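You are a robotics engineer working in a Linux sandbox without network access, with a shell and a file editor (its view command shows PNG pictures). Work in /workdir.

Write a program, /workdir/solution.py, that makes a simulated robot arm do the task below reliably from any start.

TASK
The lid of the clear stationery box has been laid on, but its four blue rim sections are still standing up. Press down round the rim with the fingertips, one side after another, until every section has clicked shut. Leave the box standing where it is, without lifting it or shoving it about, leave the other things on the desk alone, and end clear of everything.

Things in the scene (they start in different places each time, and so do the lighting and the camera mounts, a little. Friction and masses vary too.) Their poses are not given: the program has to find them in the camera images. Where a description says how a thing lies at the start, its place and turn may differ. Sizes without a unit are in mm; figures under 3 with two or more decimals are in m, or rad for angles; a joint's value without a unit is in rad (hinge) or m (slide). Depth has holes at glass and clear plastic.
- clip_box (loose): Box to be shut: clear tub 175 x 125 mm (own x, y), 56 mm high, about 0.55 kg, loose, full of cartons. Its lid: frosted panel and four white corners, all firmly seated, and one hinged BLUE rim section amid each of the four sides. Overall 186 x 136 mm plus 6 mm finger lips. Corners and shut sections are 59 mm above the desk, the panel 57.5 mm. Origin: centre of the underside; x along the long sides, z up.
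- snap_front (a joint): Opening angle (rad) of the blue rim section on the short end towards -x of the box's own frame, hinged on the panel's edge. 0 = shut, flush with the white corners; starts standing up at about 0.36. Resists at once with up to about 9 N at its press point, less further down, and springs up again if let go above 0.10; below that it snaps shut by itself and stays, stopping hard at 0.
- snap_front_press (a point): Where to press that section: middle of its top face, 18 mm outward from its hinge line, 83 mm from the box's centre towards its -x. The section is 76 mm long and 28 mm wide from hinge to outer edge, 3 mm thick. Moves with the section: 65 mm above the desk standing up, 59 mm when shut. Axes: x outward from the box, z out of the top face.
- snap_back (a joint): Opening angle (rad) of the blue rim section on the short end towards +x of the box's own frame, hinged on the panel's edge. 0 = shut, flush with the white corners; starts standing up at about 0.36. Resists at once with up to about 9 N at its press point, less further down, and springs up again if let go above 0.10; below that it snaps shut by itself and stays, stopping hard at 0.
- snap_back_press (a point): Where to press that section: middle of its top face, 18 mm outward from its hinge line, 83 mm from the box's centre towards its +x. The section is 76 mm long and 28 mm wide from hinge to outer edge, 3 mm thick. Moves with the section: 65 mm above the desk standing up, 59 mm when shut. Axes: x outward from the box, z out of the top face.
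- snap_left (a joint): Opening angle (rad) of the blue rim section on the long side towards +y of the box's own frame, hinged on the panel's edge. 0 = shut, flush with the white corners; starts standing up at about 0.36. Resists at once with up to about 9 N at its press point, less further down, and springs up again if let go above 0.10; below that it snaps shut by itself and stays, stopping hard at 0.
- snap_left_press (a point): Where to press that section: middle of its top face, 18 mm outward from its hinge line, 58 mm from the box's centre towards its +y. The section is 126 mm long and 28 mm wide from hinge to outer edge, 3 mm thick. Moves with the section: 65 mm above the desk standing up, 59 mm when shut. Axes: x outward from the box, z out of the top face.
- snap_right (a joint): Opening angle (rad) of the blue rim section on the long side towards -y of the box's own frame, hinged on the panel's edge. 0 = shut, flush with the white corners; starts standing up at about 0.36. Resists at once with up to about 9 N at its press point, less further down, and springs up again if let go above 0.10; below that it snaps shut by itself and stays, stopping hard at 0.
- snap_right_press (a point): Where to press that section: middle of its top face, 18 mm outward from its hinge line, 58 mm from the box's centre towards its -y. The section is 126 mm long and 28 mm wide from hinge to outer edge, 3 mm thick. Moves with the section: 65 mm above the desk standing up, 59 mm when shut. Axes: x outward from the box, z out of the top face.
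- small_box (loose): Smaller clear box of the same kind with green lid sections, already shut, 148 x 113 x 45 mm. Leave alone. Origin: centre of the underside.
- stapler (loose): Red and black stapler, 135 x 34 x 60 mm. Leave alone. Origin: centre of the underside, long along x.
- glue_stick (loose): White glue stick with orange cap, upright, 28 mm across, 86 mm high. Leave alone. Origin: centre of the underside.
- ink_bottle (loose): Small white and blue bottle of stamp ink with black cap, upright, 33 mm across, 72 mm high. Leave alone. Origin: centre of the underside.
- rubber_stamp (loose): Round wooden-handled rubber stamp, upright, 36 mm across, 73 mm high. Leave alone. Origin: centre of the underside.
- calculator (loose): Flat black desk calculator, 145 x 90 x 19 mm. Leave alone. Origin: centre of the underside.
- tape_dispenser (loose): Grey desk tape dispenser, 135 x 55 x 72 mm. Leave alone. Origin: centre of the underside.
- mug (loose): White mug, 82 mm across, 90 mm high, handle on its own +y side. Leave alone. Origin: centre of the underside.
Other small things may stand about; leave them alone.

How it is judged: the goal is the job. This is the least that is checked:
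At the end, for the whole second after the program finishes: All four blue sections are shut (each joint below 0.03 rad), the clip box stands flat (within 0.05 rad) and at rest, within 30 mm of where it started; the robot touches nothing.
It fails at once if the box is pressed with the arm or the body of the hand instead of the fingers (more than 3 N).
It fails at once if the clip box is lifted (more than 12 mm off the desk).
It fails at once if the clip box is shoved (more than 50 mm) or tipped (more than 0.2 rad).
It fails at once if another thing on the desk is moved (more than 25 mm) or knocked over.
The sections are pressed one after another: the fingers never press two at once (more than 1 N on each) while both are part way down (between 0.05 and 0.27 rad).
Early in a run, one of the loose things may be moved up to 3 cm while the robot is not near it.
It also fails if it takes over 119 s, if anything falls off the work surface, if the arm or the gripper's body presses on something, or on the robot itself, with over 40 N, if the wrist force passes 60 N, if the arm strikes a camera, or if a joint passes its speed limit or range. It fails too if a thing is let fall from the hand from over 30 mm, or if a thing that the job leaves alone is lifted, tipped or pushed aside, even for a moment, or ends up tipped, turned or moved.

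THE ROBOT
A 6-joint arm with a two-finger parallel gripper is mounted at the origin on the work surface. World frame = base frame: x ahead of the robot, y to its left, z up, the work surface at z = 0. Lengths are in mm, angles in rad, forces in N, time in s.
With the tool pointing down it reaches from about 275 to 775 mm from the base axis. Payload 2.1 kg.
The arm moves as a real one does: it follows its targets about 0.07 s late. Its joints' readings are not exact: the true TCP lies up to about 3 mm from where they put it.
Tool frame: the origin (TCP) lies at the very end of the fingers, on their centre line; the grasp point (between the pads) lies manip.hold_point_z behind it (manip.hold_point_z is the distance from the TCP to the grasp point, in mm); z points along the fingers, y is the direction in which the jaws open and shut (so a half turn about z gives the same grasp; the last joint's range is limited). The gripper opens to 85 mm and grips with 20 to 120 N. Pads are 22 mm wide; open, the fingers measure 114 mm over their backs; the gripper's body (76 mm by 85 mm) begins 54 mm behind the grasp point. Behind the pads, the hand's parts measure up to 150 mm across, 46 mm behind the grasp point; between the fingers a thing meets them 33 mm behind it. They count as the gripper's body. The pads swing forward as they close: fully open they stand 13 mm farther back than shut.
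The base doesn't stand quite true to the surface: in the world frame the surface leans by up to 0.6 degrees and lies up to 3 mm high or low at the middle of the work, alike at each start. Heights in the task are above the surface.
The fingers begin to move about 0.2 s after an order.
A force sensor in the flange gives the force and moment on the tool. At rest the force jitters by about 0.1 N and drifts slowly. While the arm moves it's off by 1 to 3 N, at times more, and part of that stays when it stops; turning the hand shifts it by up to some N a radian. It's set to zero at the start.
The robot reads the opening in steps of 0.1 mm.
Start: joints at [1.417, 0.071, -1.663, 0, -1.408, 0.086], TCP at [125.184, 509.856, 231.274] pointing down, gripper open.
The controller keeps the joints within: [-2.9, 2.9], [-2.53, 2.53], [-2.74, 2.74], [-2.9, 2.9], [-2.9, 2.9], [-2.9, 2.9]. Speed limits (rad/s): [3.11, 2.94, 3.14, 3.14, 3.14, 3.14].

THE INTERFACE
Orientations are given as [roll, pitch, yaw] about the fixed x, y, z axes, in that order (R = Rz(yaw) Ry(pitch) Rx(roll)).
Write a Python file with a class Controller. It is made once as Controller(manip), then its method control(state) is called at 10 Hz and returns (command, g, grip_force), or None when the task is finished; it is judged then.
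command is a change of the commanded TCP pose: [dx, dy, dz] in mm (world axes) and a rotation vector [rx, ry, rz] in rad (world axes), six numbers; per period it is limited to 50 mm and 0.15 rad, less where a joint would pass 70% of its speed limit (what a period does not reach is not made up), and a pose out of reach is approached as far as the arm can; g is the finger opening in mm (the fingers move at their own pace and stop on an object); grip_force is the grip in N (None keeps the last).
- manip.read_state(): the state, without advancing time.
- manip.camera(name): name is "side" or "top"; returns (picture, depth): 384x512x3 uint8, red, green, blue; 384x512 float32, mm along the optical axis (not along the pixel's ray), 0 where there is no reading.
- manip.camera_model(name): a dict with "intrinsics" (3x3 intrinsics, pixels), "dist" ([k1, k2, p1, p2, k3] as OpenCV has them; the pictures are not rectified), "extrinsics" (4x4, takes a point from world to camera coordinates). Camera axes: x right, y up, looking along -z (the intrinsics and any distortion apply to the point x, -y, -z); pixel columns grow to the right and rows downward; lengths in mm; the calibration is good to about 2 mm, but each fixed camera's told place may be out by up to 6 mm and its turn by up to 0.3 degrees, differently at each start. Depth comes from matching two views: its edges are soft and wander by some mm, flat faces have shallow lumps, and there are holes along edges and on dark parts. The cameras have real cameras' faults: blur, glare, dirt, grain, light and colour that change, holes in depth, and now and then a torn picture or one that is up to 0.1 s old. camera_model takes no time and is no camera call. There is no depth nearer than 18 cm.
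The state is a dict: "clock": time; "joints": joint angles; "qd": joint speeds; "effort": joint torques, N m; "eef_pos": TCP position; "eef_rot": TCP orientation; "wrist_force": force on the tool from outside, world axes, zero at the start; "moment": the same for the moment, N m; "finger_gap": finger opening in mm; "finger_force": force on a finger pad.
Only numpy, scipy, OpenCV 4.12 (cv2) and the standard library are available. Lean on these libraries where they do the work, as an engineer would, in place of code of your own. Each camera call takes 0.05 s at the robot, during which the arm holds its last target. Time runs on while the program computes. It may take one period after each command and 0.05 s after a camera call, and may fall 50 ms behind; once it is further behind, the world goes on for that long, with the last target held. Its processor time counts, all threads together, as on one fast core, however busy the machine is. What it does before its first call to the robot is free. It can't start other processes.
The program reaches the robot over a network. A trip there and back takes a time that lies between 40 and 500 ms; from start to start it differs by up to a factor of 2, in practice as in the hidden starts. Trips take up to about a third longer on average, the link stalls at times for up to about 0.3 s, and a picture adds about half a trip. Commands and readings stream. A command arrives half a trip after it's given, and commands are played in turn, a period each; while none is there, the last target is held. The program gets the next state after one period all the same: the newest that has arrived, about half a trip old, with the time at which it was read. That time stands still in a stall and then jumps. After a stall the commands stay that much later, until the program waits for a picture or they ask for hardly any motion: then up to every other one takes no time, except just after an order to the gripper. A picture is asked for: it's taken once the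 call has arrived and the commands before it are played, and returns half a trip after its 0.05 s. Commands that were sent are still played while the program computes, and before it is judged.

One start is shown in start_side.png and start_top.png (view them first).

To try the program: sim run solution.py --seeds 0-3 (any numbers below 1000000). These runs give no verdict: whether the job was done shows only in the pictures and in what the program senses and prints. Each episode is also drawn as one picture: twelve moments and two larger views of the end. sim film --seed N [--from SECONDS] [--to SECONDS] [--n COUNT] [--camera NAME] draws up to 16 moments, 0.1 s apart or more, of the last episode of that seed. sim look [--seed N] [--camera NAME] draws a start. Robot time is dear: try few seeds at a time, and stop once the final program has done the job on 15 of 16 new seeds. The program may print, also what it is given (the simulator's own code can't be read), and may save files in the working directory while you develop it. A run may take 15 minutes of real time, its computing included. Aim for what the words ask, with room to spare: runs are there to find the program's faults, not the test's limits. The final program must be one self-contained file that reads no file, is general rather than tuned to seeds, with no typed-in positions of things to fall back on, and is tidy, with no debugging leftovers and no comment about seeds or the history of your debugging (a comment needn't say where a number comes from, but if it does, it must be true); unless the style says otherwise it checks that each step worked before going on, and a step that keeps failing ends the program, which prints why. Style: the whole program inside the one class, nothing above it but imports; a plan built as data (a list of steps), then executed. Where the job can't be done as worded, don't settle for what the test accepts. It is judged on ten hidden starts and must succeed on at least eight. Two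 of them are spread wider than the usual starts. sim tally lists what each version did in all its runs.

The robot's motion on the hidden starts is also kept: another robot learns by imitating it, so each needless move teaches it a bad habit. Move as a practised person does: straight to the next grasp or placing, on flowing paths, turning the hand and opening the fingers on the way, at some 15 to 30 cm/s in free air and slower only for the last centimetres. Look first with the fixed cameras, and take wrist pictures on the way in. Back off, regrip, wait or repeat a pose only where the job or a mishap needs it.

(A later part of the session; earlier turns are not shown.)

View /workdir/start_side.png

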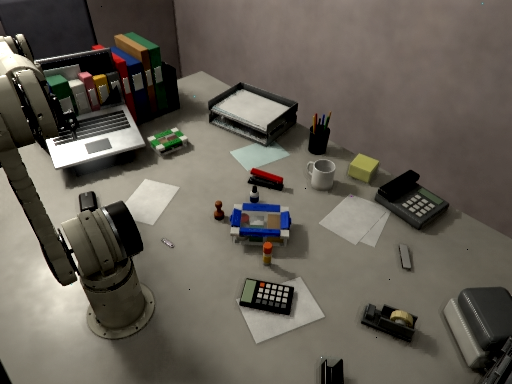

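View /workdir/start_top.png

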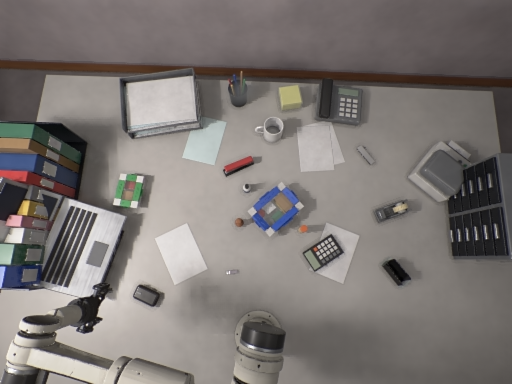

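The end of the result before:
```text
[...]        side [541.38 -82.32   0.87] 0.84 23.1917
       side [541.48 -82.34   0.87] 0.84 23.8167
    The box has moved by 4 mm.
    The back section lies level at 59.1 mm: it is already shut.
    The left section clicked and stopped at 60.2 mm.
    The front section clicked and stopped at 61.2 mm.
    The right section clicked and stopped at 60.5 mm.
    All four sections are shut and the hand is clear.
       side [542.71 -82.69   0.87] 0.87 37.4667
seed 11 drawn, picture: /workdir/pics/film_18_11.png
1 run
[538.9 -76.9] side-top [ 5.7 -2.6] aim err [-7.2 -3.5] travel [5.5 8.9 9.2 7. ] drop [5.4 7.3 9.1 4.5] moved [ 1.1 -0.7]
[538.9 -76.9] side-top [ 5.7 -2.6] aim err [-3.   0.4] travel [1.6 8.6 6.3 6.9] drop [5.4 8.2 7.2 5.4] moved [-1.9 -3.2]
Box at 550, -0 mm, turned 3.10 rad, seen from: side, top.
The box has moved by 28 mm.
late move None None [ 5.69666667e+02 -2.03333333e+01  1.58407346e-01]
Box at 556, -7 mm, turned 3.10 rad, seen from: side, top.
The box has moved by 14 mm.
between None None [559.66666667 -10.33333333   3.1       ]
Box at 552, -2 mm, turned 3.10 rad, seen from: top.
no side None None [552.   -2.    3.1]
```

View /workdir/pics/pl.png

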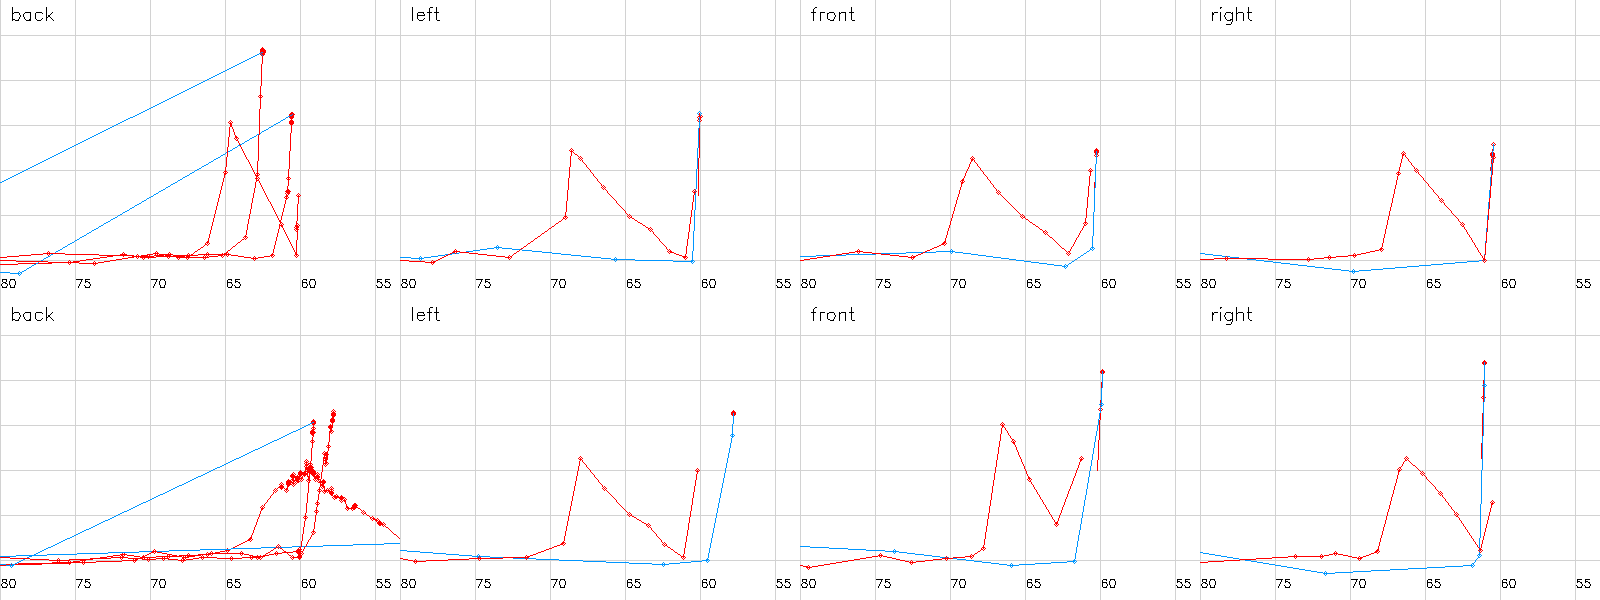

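```bash
cd /workdir; sed -n 30,215p solution.py; awk 'length>100' solution.py; sim run solution.py --seeds 100-107
```

```text
    PRESS_ARM = 18.0        # from the hinge to the press point
    OPEN_ANGLE = 0.36

    # Seeing
    CAMERAS = {"side": 1.0, "top": 2.0}     # weights: a slanting view is the less exact
    REACH = 775.0
    CELL = 5.0              # of the overhead map in which the box is sought
    MIN_FIT = 0.5
    CAMERAS_AGREE = (24.0, 0.08)    # distance and turn that mounting errors can explain
    UNMOVED = (4.0, 0.04)           # distance and turn between two views of a box at rest
    CLEARLY_NEARER = 12.0

    # Moving; heights are those of the fingertips above the shut lid
    PERIOD = 0.1
    SPEED = 280.0
    ACCELERATION = 650.0
    GRIP = 60.0
    HOVER_HEIGHT = 48.0     # clears the things that stand round the box
    HOP_HEIGHT = 32.0       # of the control points of the arc between two sections
    PRESS_HEIGHT = 15.0     # just above a standing section
    LEAVE_HEIGHT = 100.0

    # Pressing
    PRESS_SPEEDS = ((0.0, 3.0, 10.0, PRESS_HEIGHT), (8.0, 12.0, 14.0, 35.0))  # height, speed
    LEAD = 1.8              # target's depth below the fingers when feeling for the stop
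    FELT = 3.5              # least change of force that counts
    MAX_FORCE = 30.0
    AIM_OUT = 2.0           # beyond the press point: errors towards the hinge matter more
    AIM_STEP = 7.0          # change of aim after a press that gave no click
    LEVEL = 0.6             # most that a shut section rises over that change
    TRIES = 4

    def __init__(self, manip):
        cv2.setNumThreads(1)
        self.manip = manip
        self.state = None
        self.target = None              # commanded x, y, z, yaw
        self.box = None                 # x, y, yaw
        self.first_views = {}           # the box as each camera first saw it
        self.aim = np.zeros(2)          # correction to the box's place, found by touch
        self.lid = self.LID_HEIGHT      # height of the shut lid, corrected by touch
        self.order = []
        self.shut = set()
        self.firm_at = {}               # height at which the last press met no give
        self.free_force = deque([0.0], maxlen=5)

        x, y = np.meshgrid(np.arange(0, 900, self.CELL), np.arange(-800, 800, self.CELL),
                           indexing="ij")
        self.grid = np.dstack([x, y, np.full_like(x, self.LID_HEIGHT)])
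        # Slightly askew, so that the samples fall evenly about the lid's edges.
        self.samples = self._turned(np.dstack(np.meshgrid(
            np.linspace(-108, 108, 56), np.linspace(-83, 83, 44), indexing="ij")), 0.05)
        self.templates = self._lid_templates()
        self.cameras = {name: self._camera_setup(name) for name in self.CAMERAS}
        self.commands = self._execute(self._build_plan())

    def control(self, state):
        self.state = state
        if self.target is None:
            self.target = np.append(state["eef_pos"], state["eef_rot"][2])
        if state["eef_pos"][2] > self.lid + self.PRESS_HEIGHT:
            self.free_force.append(state["wrist_force"][2])
        return next(self.commands, None)

    # ---------------------------------------------------------------- the plan

    def _build_plan(self):
        """The steps in order, each with the steps that prepare another try at it."""
        plan = [{"do": self._survey},
                {"do": self._hover, "with": (0,)},
                {"do": self._look_again},
                {"do": self._check_hand, "mend": [{"do": self._hover, "with": (0,)},
                                                  {"do": self._look_again}]}]
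        for turn in range(len(self.SECTIONS)):
            plan.append({"do": self._press, "with": (turn,),
                         "mend": [{"do": self._rise, "with": (self.HOVER_HEIGHT,)},
                                  {"do": self._look_again}]})
        plan.append({"do": self._rise, "with": (self.LEAVE_HEIGHT,)})
        return plan

    def _execute(self, plan):
        """Yields the commands of the whole plan and says how it ended."""
        fault = yield from self._run_steps(plan)
        if fault:
            print(f"Stopped with {len(self.shut)} of 4 sections shut: {fault}.")
            if self.target[2] < self.lid + self.PRESS_HEIGHT:
                yield from self._rise(self.LEAVE_HEIGHT)
        else:
            print("All four sections are shut and the hand is clear.")

    def _run_steps(self, steps):
        """Runs steps in turn. A step returns None, or what went wrong; so does this."""
        for step in steps:
            for tries_left in reversed(range(self.TRIES)):
                fault = step["do"](*step.get("with", ()))
                if inspect.isgenerator(fault):
                    fault = yield from fault
                if not fault:
                    break
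                if tries_left:
                    print(f"Trying again: {fault}.")
                    fault = yield from self._run_steps(step.get("mend", []))
                if fault:
                    return fault
        return None

    # --------------------------------------------------------------- the steps

    def _survey(self):
        """Finds the box with both cameras and chooses the section to begin with."""
        views = {}
        for name in self.CAMERAS:
            view = self._view(name)
            if view is not None:
                views[name] = view
        if not views:
            return "no camera shows the clip box"
        poses = list(views.values())
        if not self._alike(poses[0], poses[-1], self.CAMERAS_AGREE):
            return "the cameras disagree about where the box is"
        self.first_views = views
        self.box = self._mean_pose(views)

        # Begin near the hand, on a side where it will not hide the lid from the side camera.
        to_hand = self.target[:2] - self.box[:2]
        from_camera = self.box[:2] - self.cameras["side"]["place"][:2]
        best = self._turned(to_hand / np.linalg.norm(to_hand)
                            + 0.7 * from_camera / np.linalg.norm(from_camera), -self.box[2])
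        names = list(self.SECTIONS)
        first = int(np.argmax([best @ self.SECTIONS[name][0] for name in names]))
        self.order = names[first:] + names[:first]
        print(f"Box at {self.box[0]:.0f}, {self.box[1]:.0f} mm, turned {self.box[2]:.2f} rad,"
              f" seen from: {', '.join(views)}.")
        return None

    def _hover(self, turn):
        """Sweeps to above a section, closing the fingers and turning the hand on the way."""
        goal = self._pose_over(self.order[turn], self.HOVER_HEIGHT)
        yield from self._glide(goal, max(self.target[2], goal[2]))

    def _look_again(self):
        """Follows the box if it has been moved; a move must show in two pictures."""
        for name, first in self.first_views.items():
            view = self._view(name)
            if view is None:
                continue
            if not self._alike(first, view, self.UNMOVED):
                repeat = self._view(name)
                if repeat is None or not self._alike(view, repeat, self.UNMOVED):
                    return "the pictures do not show the box at rest"
                print(f"The box has moved by {np.linalg.norm((view - first)[:2]):.0f} mm.")
            self.box = self._mean_pose({
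                other: view if other == name else self._carried_along(pose, first, view)
                for other, pose in self.first_views.items()})
            return None
        return "no camera shows the clip box any more"

    def _check_hand(self):
        """Checks that the resting hand is where it was sent, with the fingers together."""
        state = self.manip.read_state()
        if np.linalg.norm(state["eef_pos"] - self.target[:3]) > 5:
            state = yield from self._settle()
        if np.linalg.norm(state["eef_pos"] - self.target[:3]) > 5:
            self.target = np.append(state["eef_pos"], state["eef_rot"][2])
            return "the hand did not arrive above the box"
        return "the fingers did not close" if state["finger_gap"] > 3 else None

    def _press(self, turn):
        """Arcs over to a section and presses it until it has clicked shut."""
        name = self.order[turn]
        yield from self._glide(self._pose_over(name, self.PRESS_HEIGHT),
                               max(self.target[2], self.lid + self.HOP_HEIGHT),
                               end_speed=self.PRESS_SPEEDS[1][-1])
        outcome = yield from self._push_down()

        height = self.state["eef_pos"][2]
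        step_out = self.AIM_STEP * self._turned(self.SECTIONS[name][0], self.box[2])
        if outcome == "clicked":
            self.lid = height
            print(f"The {name} section clicked and stopped at {height:.1f} mm.")
        elif outcome == "felt firm" and height < self.firm_at.get(name, -np.inf) + self.LEVEL:
            # A standing section would have been higher one step farther out.
            self.lid = self.firm_at[name]
            self.aim -= step_out
            print(f"The {name} section lies level at {self.lid:.1f} mm: it is already shut.")
        else:
seed 100: ran (17.08 s, 0.14 s of it while the program computed)
  peaks (forces smoothed over 0.04 s; joint_speed as a share of its limit): {'wrist_N': 14.07, 'joint_speed': 0.27}
  printed:
    Box at 615, 22 mm, turned 2.47 rad, seen from: side, top.
    The back section clicked and stopped at 59.6 mm.
    The left section clicked and stopped at 59.6 mm.
    The front section clicked and stopped at 59.2 mm.
    The right section clicked and stopped at 59.1 mm.
    All four sections are shut and the hand is clear.
seed 101: ran (17.61 s, 0.15 s of it while the program computed)
  peaks (forces smoothed over 0.04 s; joint_speed as a share of its limit): {'wrist_N': 23.46, 'joint_speed': 0.23}
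  printed:
    Box at 470, 124 mm, turned 1.27 rad, seen from: side, top.
    The back section clicked and stopped at 59.0 mm.
    The left section clicked and stopped at 59.6 mm.
    The front section clicked and stopped at 60.1 mm.
    The right section clicked and stopped at 59.5 mm.
    All four sections are shut and the hand is clear.
seed 102: ran (16.41 s, 0.15 s of it while the program computed)
  peaks (forces smoothed over 0.04 s; joint_speed as a share of its limit): {'wrist_N': 15.46, 'joint_speed': 0.2}
  printed:
    Box at 644, -2 mm, turned 1.50 rad, seen from: side, top.
    The back section clicked and stopped at 58.9 mm.
    The left section clicked and stopped at 59.6 mm.
    The front section clicked and stopped at 59.9 mm.
    The right section clicked and stopped at 59.1 mm.
    All four sections are shut and the hand is clear.
seed 103: ran (16.76 s, 0.19 s of it while the program computed)
  peaks (forces smoothed over 0.04 s; joint_speed as a share of its limit): {'wrist_N': 15.85, 'joint_speed': 0.26}
  printed:
    Box at 598, -38 mm, turned 2.71 rad, seen from: side, top.
    The right section clicked and stopped at 59.3 mm.
    The back section clicked and stopped at 59.7 mm.
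    The left section clicked and stopped at 60.4 mm.
    The front section clicked and stopped at 59.9 mm.
    All four sections are shut and the hand is clear.
seed 104: ran (16.87 s, 0.12 s of it while the program computed)
  peaks (forces smoothed over 0.04 s; joint_speed as a share of its limit): {'wrist_N': 15.7, 'joint_speed': 0.21}
  printed:
    Box at 564, 186 mm, turned 1.56 rad, seen from: side, top.
    The back section clicked and stopped at 58.2 mm.
    The left section clicked and stopped at 58.5 mm.
    The front section clicked and stopped at 59.1 mm.
    The right section clicked and stopped at 58.6 mm.
    All four sections are shut and the hand is clear.
seed 105: ran (15.82 s, 0.13 s of it while the program computed)
  peaks (forces smoothed over 0.04 s; joint_speed as a share of its limit): {'wrist_N': 17.47, 'joint_speed': 0.24}
  printed:
    Box at 537, 216 mm, turned 0.90 rad, seen from: side, top.
    The left section clicked and stopped at 58.6 mm.
    The front section clicked and stopped at 59.3 mm.
    The right section clicked and stopped at 58.7 mm.
    The back section clicked and stopped at 57.9 mm.
    All four sections are shut and the hand is clear.
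seed 106: ran (17.43 s, 0.15 s of it while the program computed)
  peaks (forces smoothed over 0.04 s; joint_speed as a share of its limit): {'wrist_N': 13.66, 'joint_speed': 0.24}
  printed:
    Box at 536, -77 mm, turned 2.51 rad, seen from: side, top.
    The right section clicked and stopped at 60.2 mm.
    The back section clicked and stopped at 60.7 mm.
    The left section clicked and stopped at 60.9 mm.
    The front section clicked and stopped at 60.4 mm.
    All four sections are shut and the hand is clear.
seed 107: ran (16.1 s, 0.13 s of it while the program computed)
  peaks (forces smoothed over 0.04 s; joint_speed as a share of its limit): {'wrist_N': 15.03, 'joint_speed': 0.23}
  printed:
    Box at 507, -36 mm, turned 2.82 rad, seen from: side, top.
    The right section clicked and stopped at 60.2 mm.
    The back section clicked and stopped at 60.7 mm.
    The left section clicked and stopped at 60.6 mm.
    The front section clicked and stopped at 60.1 mm.
    All four sections are shut and the hand is clear.
seed 100 drawn, picture: /workdir/pics/film_26_100.png
seed 101 drawn, picture: /workdir/pics/film_26_101.png
seed 102 drawn, picture: /workdir/pics/film_26_102.png
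seed 103 drawn, picture: /workdir/pics/film_26_103.png
seed 104 drawn, picture: /workdir/pics/film_26_104.png
seed 105 drawn, picture: /workdir/pics/film_26_105.png
seed 106 drawn, picture: /workdir/pics/film_26_106.png
seed 107 drawn, picture: /workdir/pics/film_26_107.png
8 run
```

```bash
cd /workdir; sim run solution.py --seeds 108-115 | grep -v drawn; sim tally; python3 - <<'E'
import cv2,glob,numpy as np
ims=[]
for s in range(100,116):
    im=cv2.imread(glob.glob(f'pics/film_*_{s}.png')[0])[780:1020,780:1040]
    im=cv2.resize(im,None,fx=1.5,fy=1.5,interpolation=cv2.INTER_CUBIC);cv2.putText(im,str(s),(5,350),0,.7,(0,255,255),2);ims.append(im)
cv2.imwrite('pics/ends.png',np.vstack([np.hstack(ims[i:i+4]) for i in range(0,16,4)]))
E
```

View /workdir/pics/ends.png

```text
seed 108: ran (17.99 s, 0.15 s of it while the program computed)
  peaks (forces smoothed over 0.04 s; joint_speed as a share of its limit): {'wrist_N': 18.87, 'joint_speed': 0.23}
  printed:
    Box at 523, 76 mm, turned 0.80 rad, seen from: side, top.
    The left section clicked and stopped at 59.5 mm.
    The front section clicked and stopped at 60.3 mm.
    The right section clicked and stopped at 59.6 mm.
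    The back section clicked and stopped at 59.0 mm.
    All four sections are shut and the hand is clear.
seed 109: ran (16.35 s, 0.16 s of it while the program computed)
  peaks (forces smoothed over 0.04 s; joint_speed as a share of its limit): {'wrist_N': 16.04, 'joint_speed': 0.23}
  printed:
    Box at 486, 200 mm, turned 3.08 rad, seen from: side, top.
    The right section clicked and stopped at 58.8 mm.
    The back section clicked and stopped at 59.3 mm.
    The left section clicked and stopped at 59.3 mm.
    The front section clicked and stopped at 58.6 mm.
    All four sections are shut and the hand is clear.
seed 110: ran (18.12 s, 0.14 s of it while the program computed)
  peaks (forces smoothed over 0.04 s; joint_speed as a share of its limit): {'wrist_N': 17.83, 'joint_speed': 0.23}
  printed:
    Box at 565, 125 mm, turned 1.02 rad, seen from: side, top.
    The left section clicked and stopped at 59.0 mm.
    The front section clicked and stopped at 59.2 mm.
    The right section clicked and stopped at 59.1 mm.
    The back section clicked and stopped at 58.6 mm.
    All four sections are shut and the hand is clear.
seed 111: ran (16.78 s, 0.17 s of it while the program computed)
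  peaks (forces smoothed over 0.04 s; joint_speed as a share of its limit): {'wrist_N': 15.19, 'joint_speed': 0.24}
  printed:
    Box at 574, 39 mm, turned 1.75 rad, seen from: side, top.
    The back section clicked and stopped at 59.2 mm.
    The left section clicked and stopped at 59.8 mm.
    The front section clicked and stopped at 59.7 mm.
    The right section clicked and stopped at 59.2 mm.
    All four sections are shut and the hand is clear.
seed 112: ran (16.14 s, 0.12 s of it while the program computed)
  peaks (forces smoothed over 0.04 s; joint_speed as a share of its limit): {'wrist_N': 19.62, 'joint_speed': 0.23}
  printed:
    Box at 496, 175 mm, turned 1.03 rad, seen from: side, top.
    The left section clicked and stopped at 59.0 mm.
    The front section clicked and stopped at 59.8 mm.
    The right section clicked and stopped at 59.1 mm.
    The back section clicked and stopped at 58.5 mm.
    All four sections are shut and the hand is clear.
seed 113: ran (16.31 s, 0.06 s of it while the program computed)
  peaks (forces smoothed over 0.04 s; joint_speed as a share of its limit): {'wrist_N': 16.76, 'joint_speed': 0.26}
  printed:
    Box at 534, -32 mm, turned 1.83 rad, seen from: side, top.
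    The back section clicked and stopped at 60.0 mm.
    The left section clicked and stopped at 60.6 mm.
    The front section clicked and stopped at 60.6 mm.
    The right section clicked and stopped at 59.8 mm.
    All four sections are shut and the hand is clear.
seed 114: ran (16.8 s, 0.15 s of it while the program computed)
  peaks (forces smoothed over 0.04 s; joint_speed as a share of its limit): {'wrist_N': 14.14, 'joint_speed': 0.24}
  printed:
    Box at 510, -95 mm, turned 2.26 rad, seen from: side, top.
    The back section clicked and stopped at 60.6 mm.
    The left section clicked and stopped at 61.2 mm.
    The front section clicked and stopped at 60.8 mm.
    The right section clicked and stopped at 60.4 mm.
    All four sections are shut and the hand is clear.
seed 115: ran (15.67 s, 0.14 s of it while the program computed)
  peaks (forces smoothed over 0.04 s; joint_speed as a share of its limit): {'wrist_N': 12.37, 'joint_speed': 0.25}
  printed:
    Box at 562, 101 mm, turned 2.53 rad, seen from: side, top.
    The back section clicked and stopped at 59.2 mm.
    The left section clicked and stopped at 59.7 mm.
    The front section clicked and stopped at 59.1 mm.
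    The right section clicked and stopped at 59.0 mm.
    All four sections are shut and the hand is clear.
8 run
version 1, cap.py: 8 runs, on seeds 0-7; peak wrist force 0 N, highest fall 0 mm, largest shift of a thing to be left alone 0 mm
version 2, exp.py: 2 runs, on seeds 0,3; peak wrist force 21 N, highest fall 0 mm, largest shift of a thing to be left alone 2 mm
version 3, dev.py: 4 runs, on seeds 8-11; peak wrist force 19 N, highest fall 0 mm, largest shift of a thing to be left alone 2 mm
version 4, inj.py: 1 runs, on seeds 11; peak wrist force 24 N, highest fall 0 mm, largest shift of a thing to be left alone 3 mm
version 5, inj.py: 1 runs, on seeds 11; peak wrist force 43 N, highest fall 0 mm, largest shift of a thing to be left alone 2 mm
version 6, inj.py: 1 runs, on seeds 11; peak wrist force 24 N, highest fall 0 mm, largest shift of a thing to be left alone 2 mm
version 7, inj.py: 1 runs, on seeds 11; peak wrist force 22 N, highest fall 0 mm, largest shift of a thing to be left alone 2 mm
version 8, solution.py as it stands: 16 runs, on seeds 100-115; peak wrist force 24 N, highest fall 0 mm, largest shift of a thing to be left alone 2 mm
```

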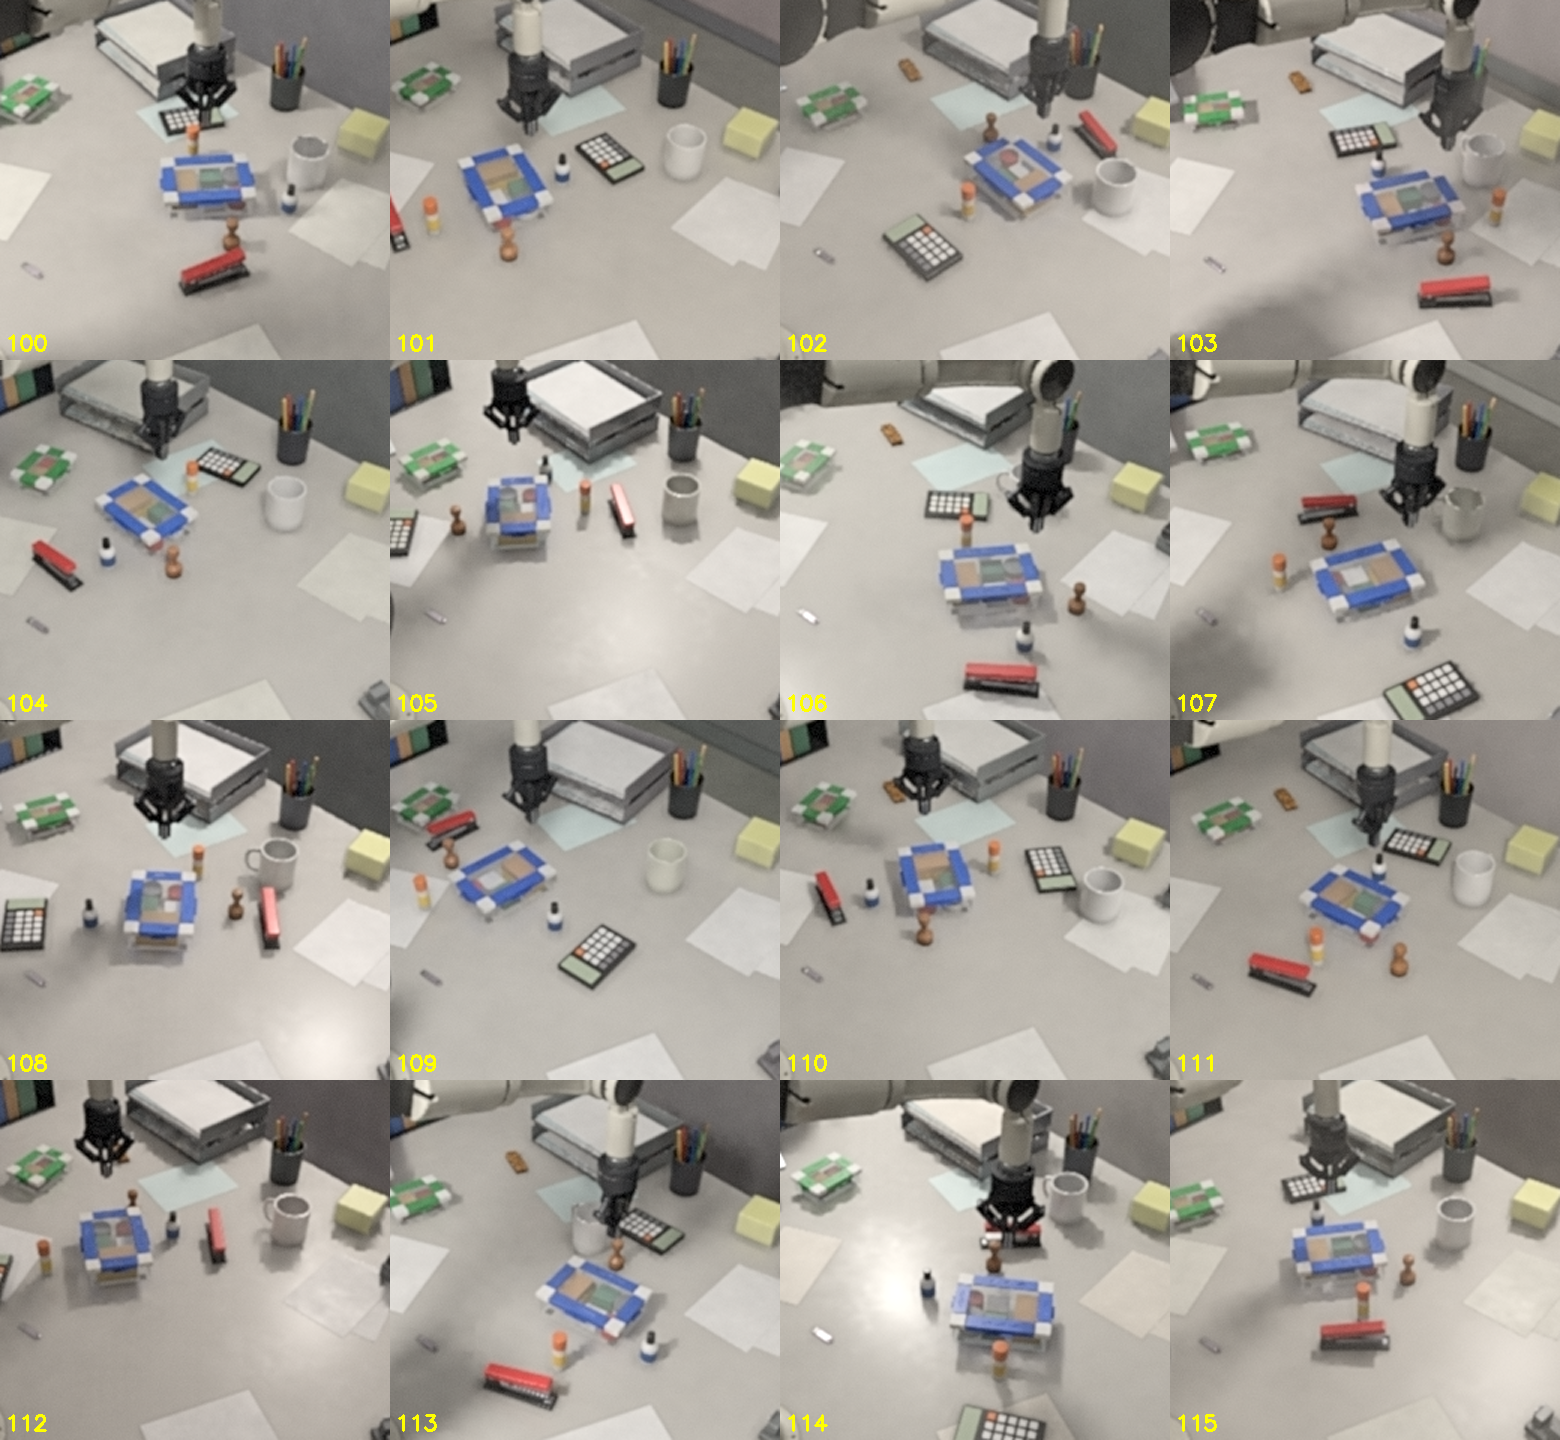

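```bash
cd /workdir; cat > still.py <<'E'
class Controller:
    def __init__(s,m): pass
    def control(s,st): return None if st['clock']>15.5 else ([0]*6,85,None)
E
sim run still.py --seeds 11; sim tally | tail -3
python3 - <<'E'
import pickle,glob,numpy as np
for f in sorted(glob.glob('data/e_*'))[:6]:
    log=pickle.load(open(f,'rb'))[0]
    A=np.array([[np.linalg.norm(s['wrist_force']),np.linalg.norm(s['moment'])] for t,s,c in log if s['eef_pos'][2]>72]);print('free air max force, moment',A.max(0).round(2))
E
```

```text
seed 11: ran (17.24 s)
  peaks (forces smoothed over 0.04 s; joint_speed as a share of its limit): {'wrist_N': 0.03, 'joint_speed': 0.0}
seed 11 drawn, picture: /workdir/pics/film_35_11.png
1 run
version 7, inj.py: 1 runs, on seeds 11; peak wrist force 22 N, highest fall 0 mm, largest shift of a thing to be left alone 2 mm
version 8, solution.py as it stands: 16 runs, on seeds 100-115; peak wrist force 24 N, highest fall 0 mm, largest shift of a thing to be left alone 2 mm
version 9, still.py: 1 runs, on seeds 11; peak wrist force 0 N, highest fall 0 mm, largest shift of a thing to be left alone 0 mm
free air max force, moment [3.67 0.12]
free air max force, moment [3.07 0.18]
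free air max force, moment [2.9  0.07]
free air max force, moment [4.46 0.19]
free air max force, moment [3.68 0.1 ]
free air max force, moment [3.42 0.22]
```

```bash
cd /workdir; cat > fl.py <<'E'
import pickle,glob,numpy as np,cv2
out=[]
fs=sorted(glob.glob('data/e_*'))
for f in [fs[i] for i in (3,5,6,9)]:
    log,pics,ms=pickle.load(open(f,'rb'));S=[p for n,p in pics if n=='side']
    def g(p):
        a=np.log(cv2.cvtColor(p[0],cv2.COLOR_RGB2GRAY).astype(np.float32)+20);a=cv2.GaussianBlur(a,(0,0),.8)-cv2.GaussianBlur(a,(0,0),4)
        return np.clip(128+a*150,0,255).astype(np.uint8)
    a,b=g(S[0]),g(S[-1]);p=cv2.goodFeaturesToTrack(a,400,.01,9)
    q,st,er=cv2.calcOpticalFlowPyrLK(a,b,p,None,winSize=(13,13),maxLevel=0)
    ok=(st[:,0]>0)&(er[:,0]<9);p=p[ok,0];d=q[ok,0]-p;d-=np.median(d,0)
    im=cv2.resize(S[-1][0][...,::-1],None,fx=2,fy=2)
    for u,v in zip(p,d):
        mm=np.linalg.norm(v)*3.4
        cv2.putText(im,'%.1f'%mm,(int(u[0]*2-8),int(u[1]*2)),0,.36,(0,0,255) if mm>1 else (0,255,0),1)
    out.append(im)
cv2.imwrite('pics/fl.png',np.vstack([np.hstack(out[:2]),np.hstack(out[2:])]))
E
python3 fl.py
```

View /workdir/pics/fl.png

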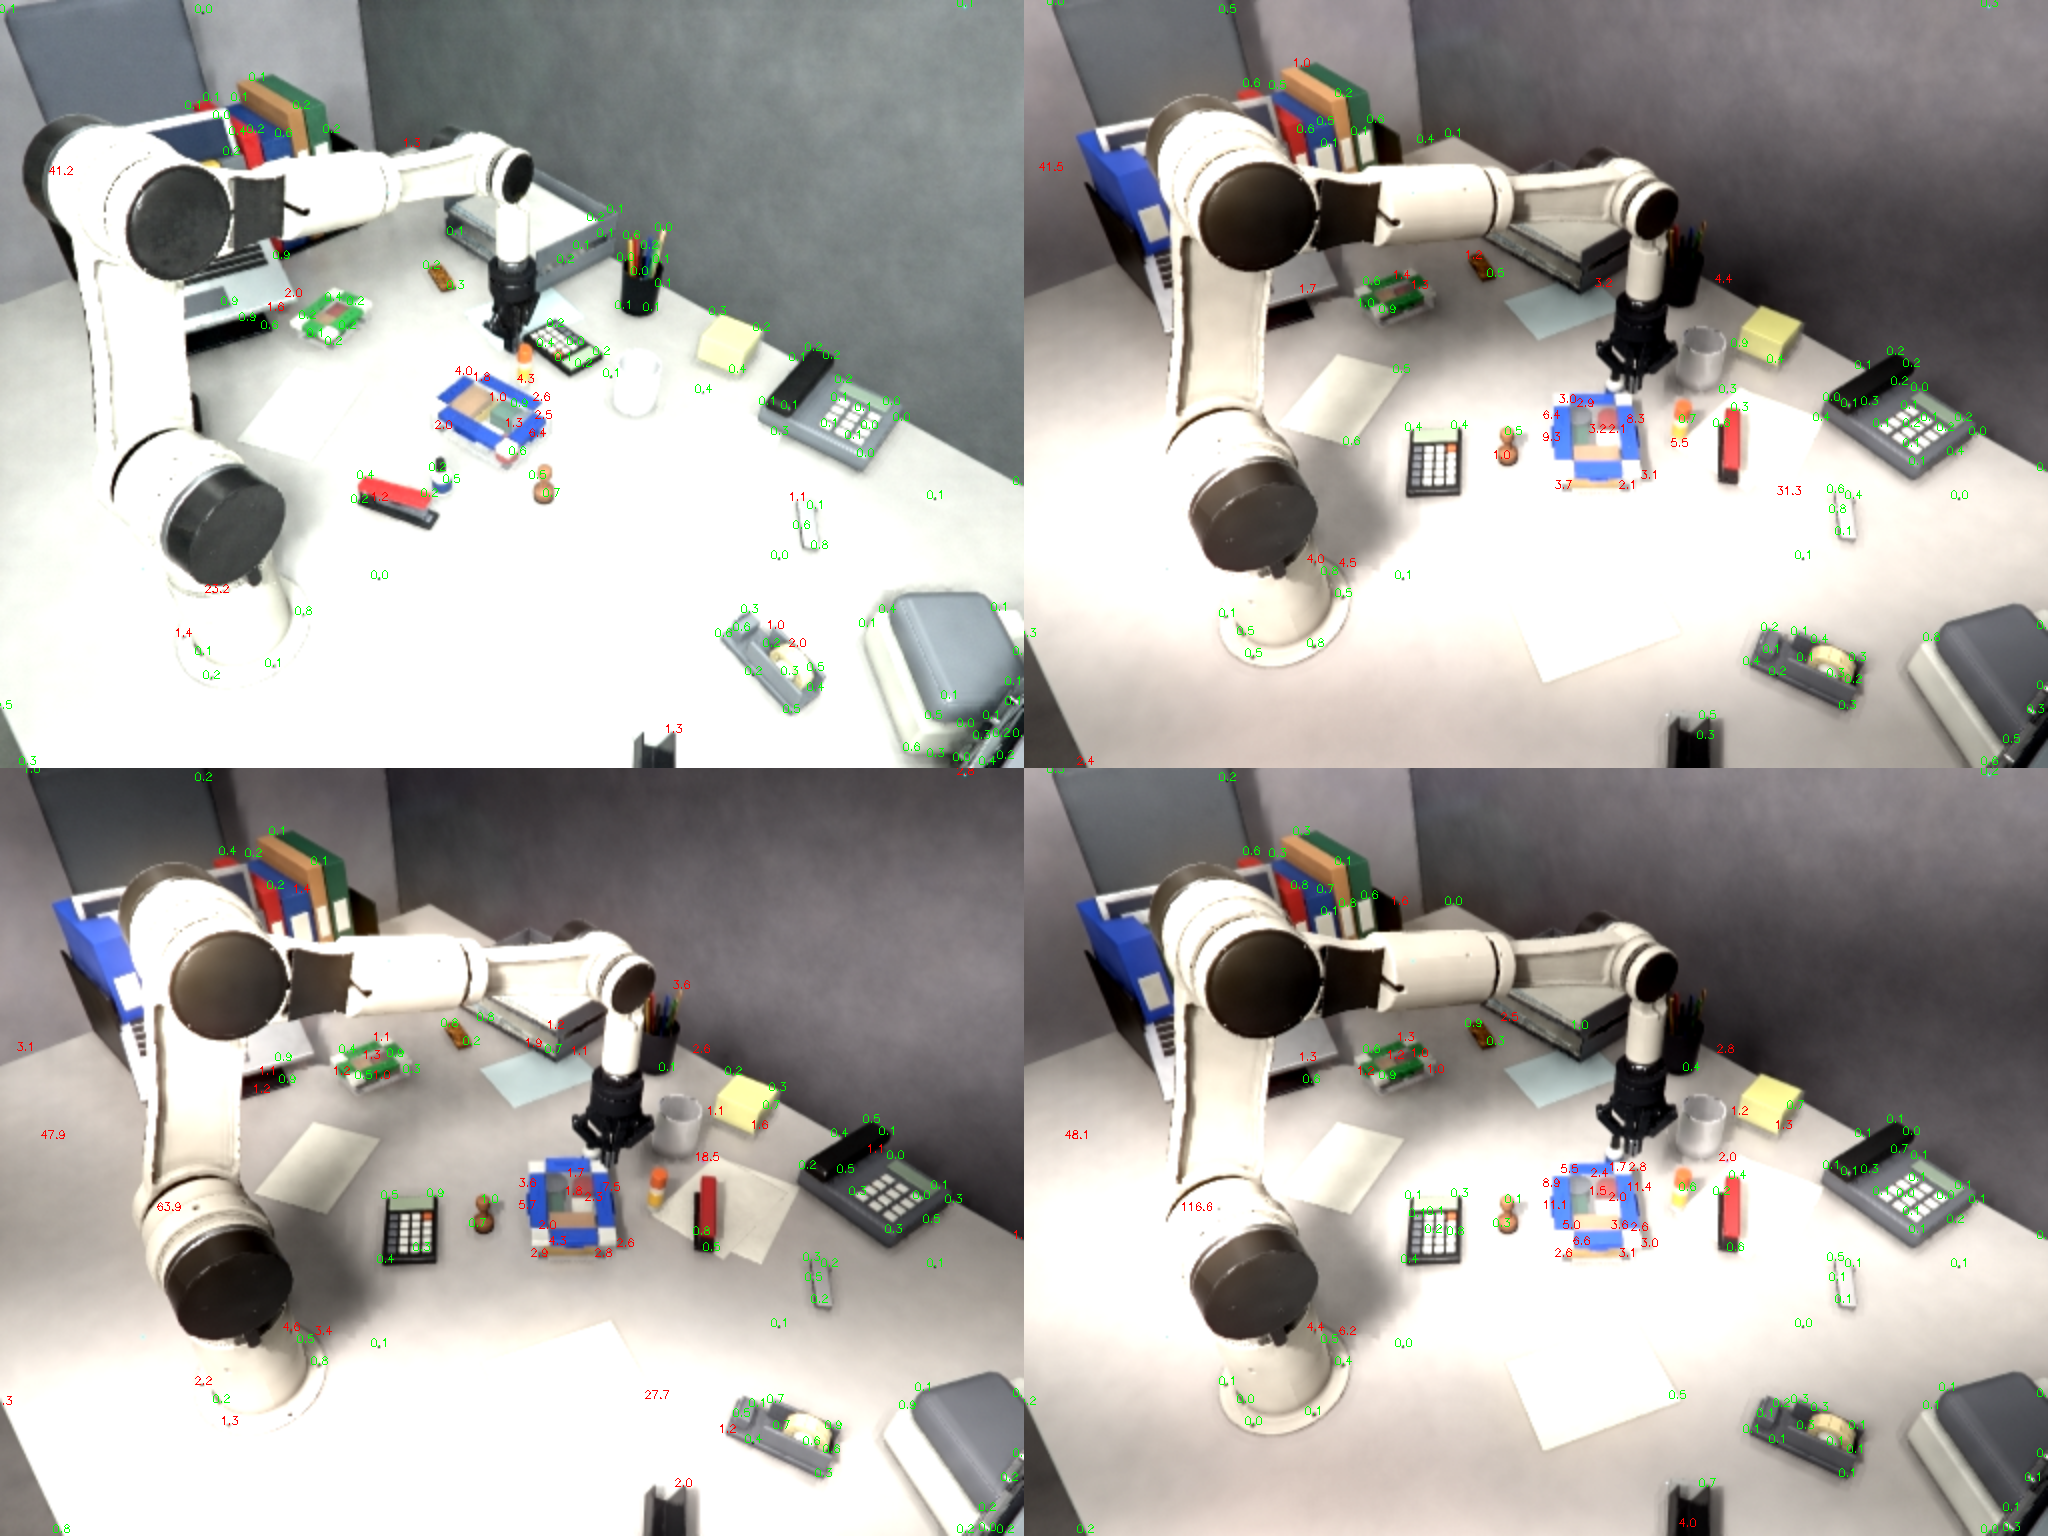

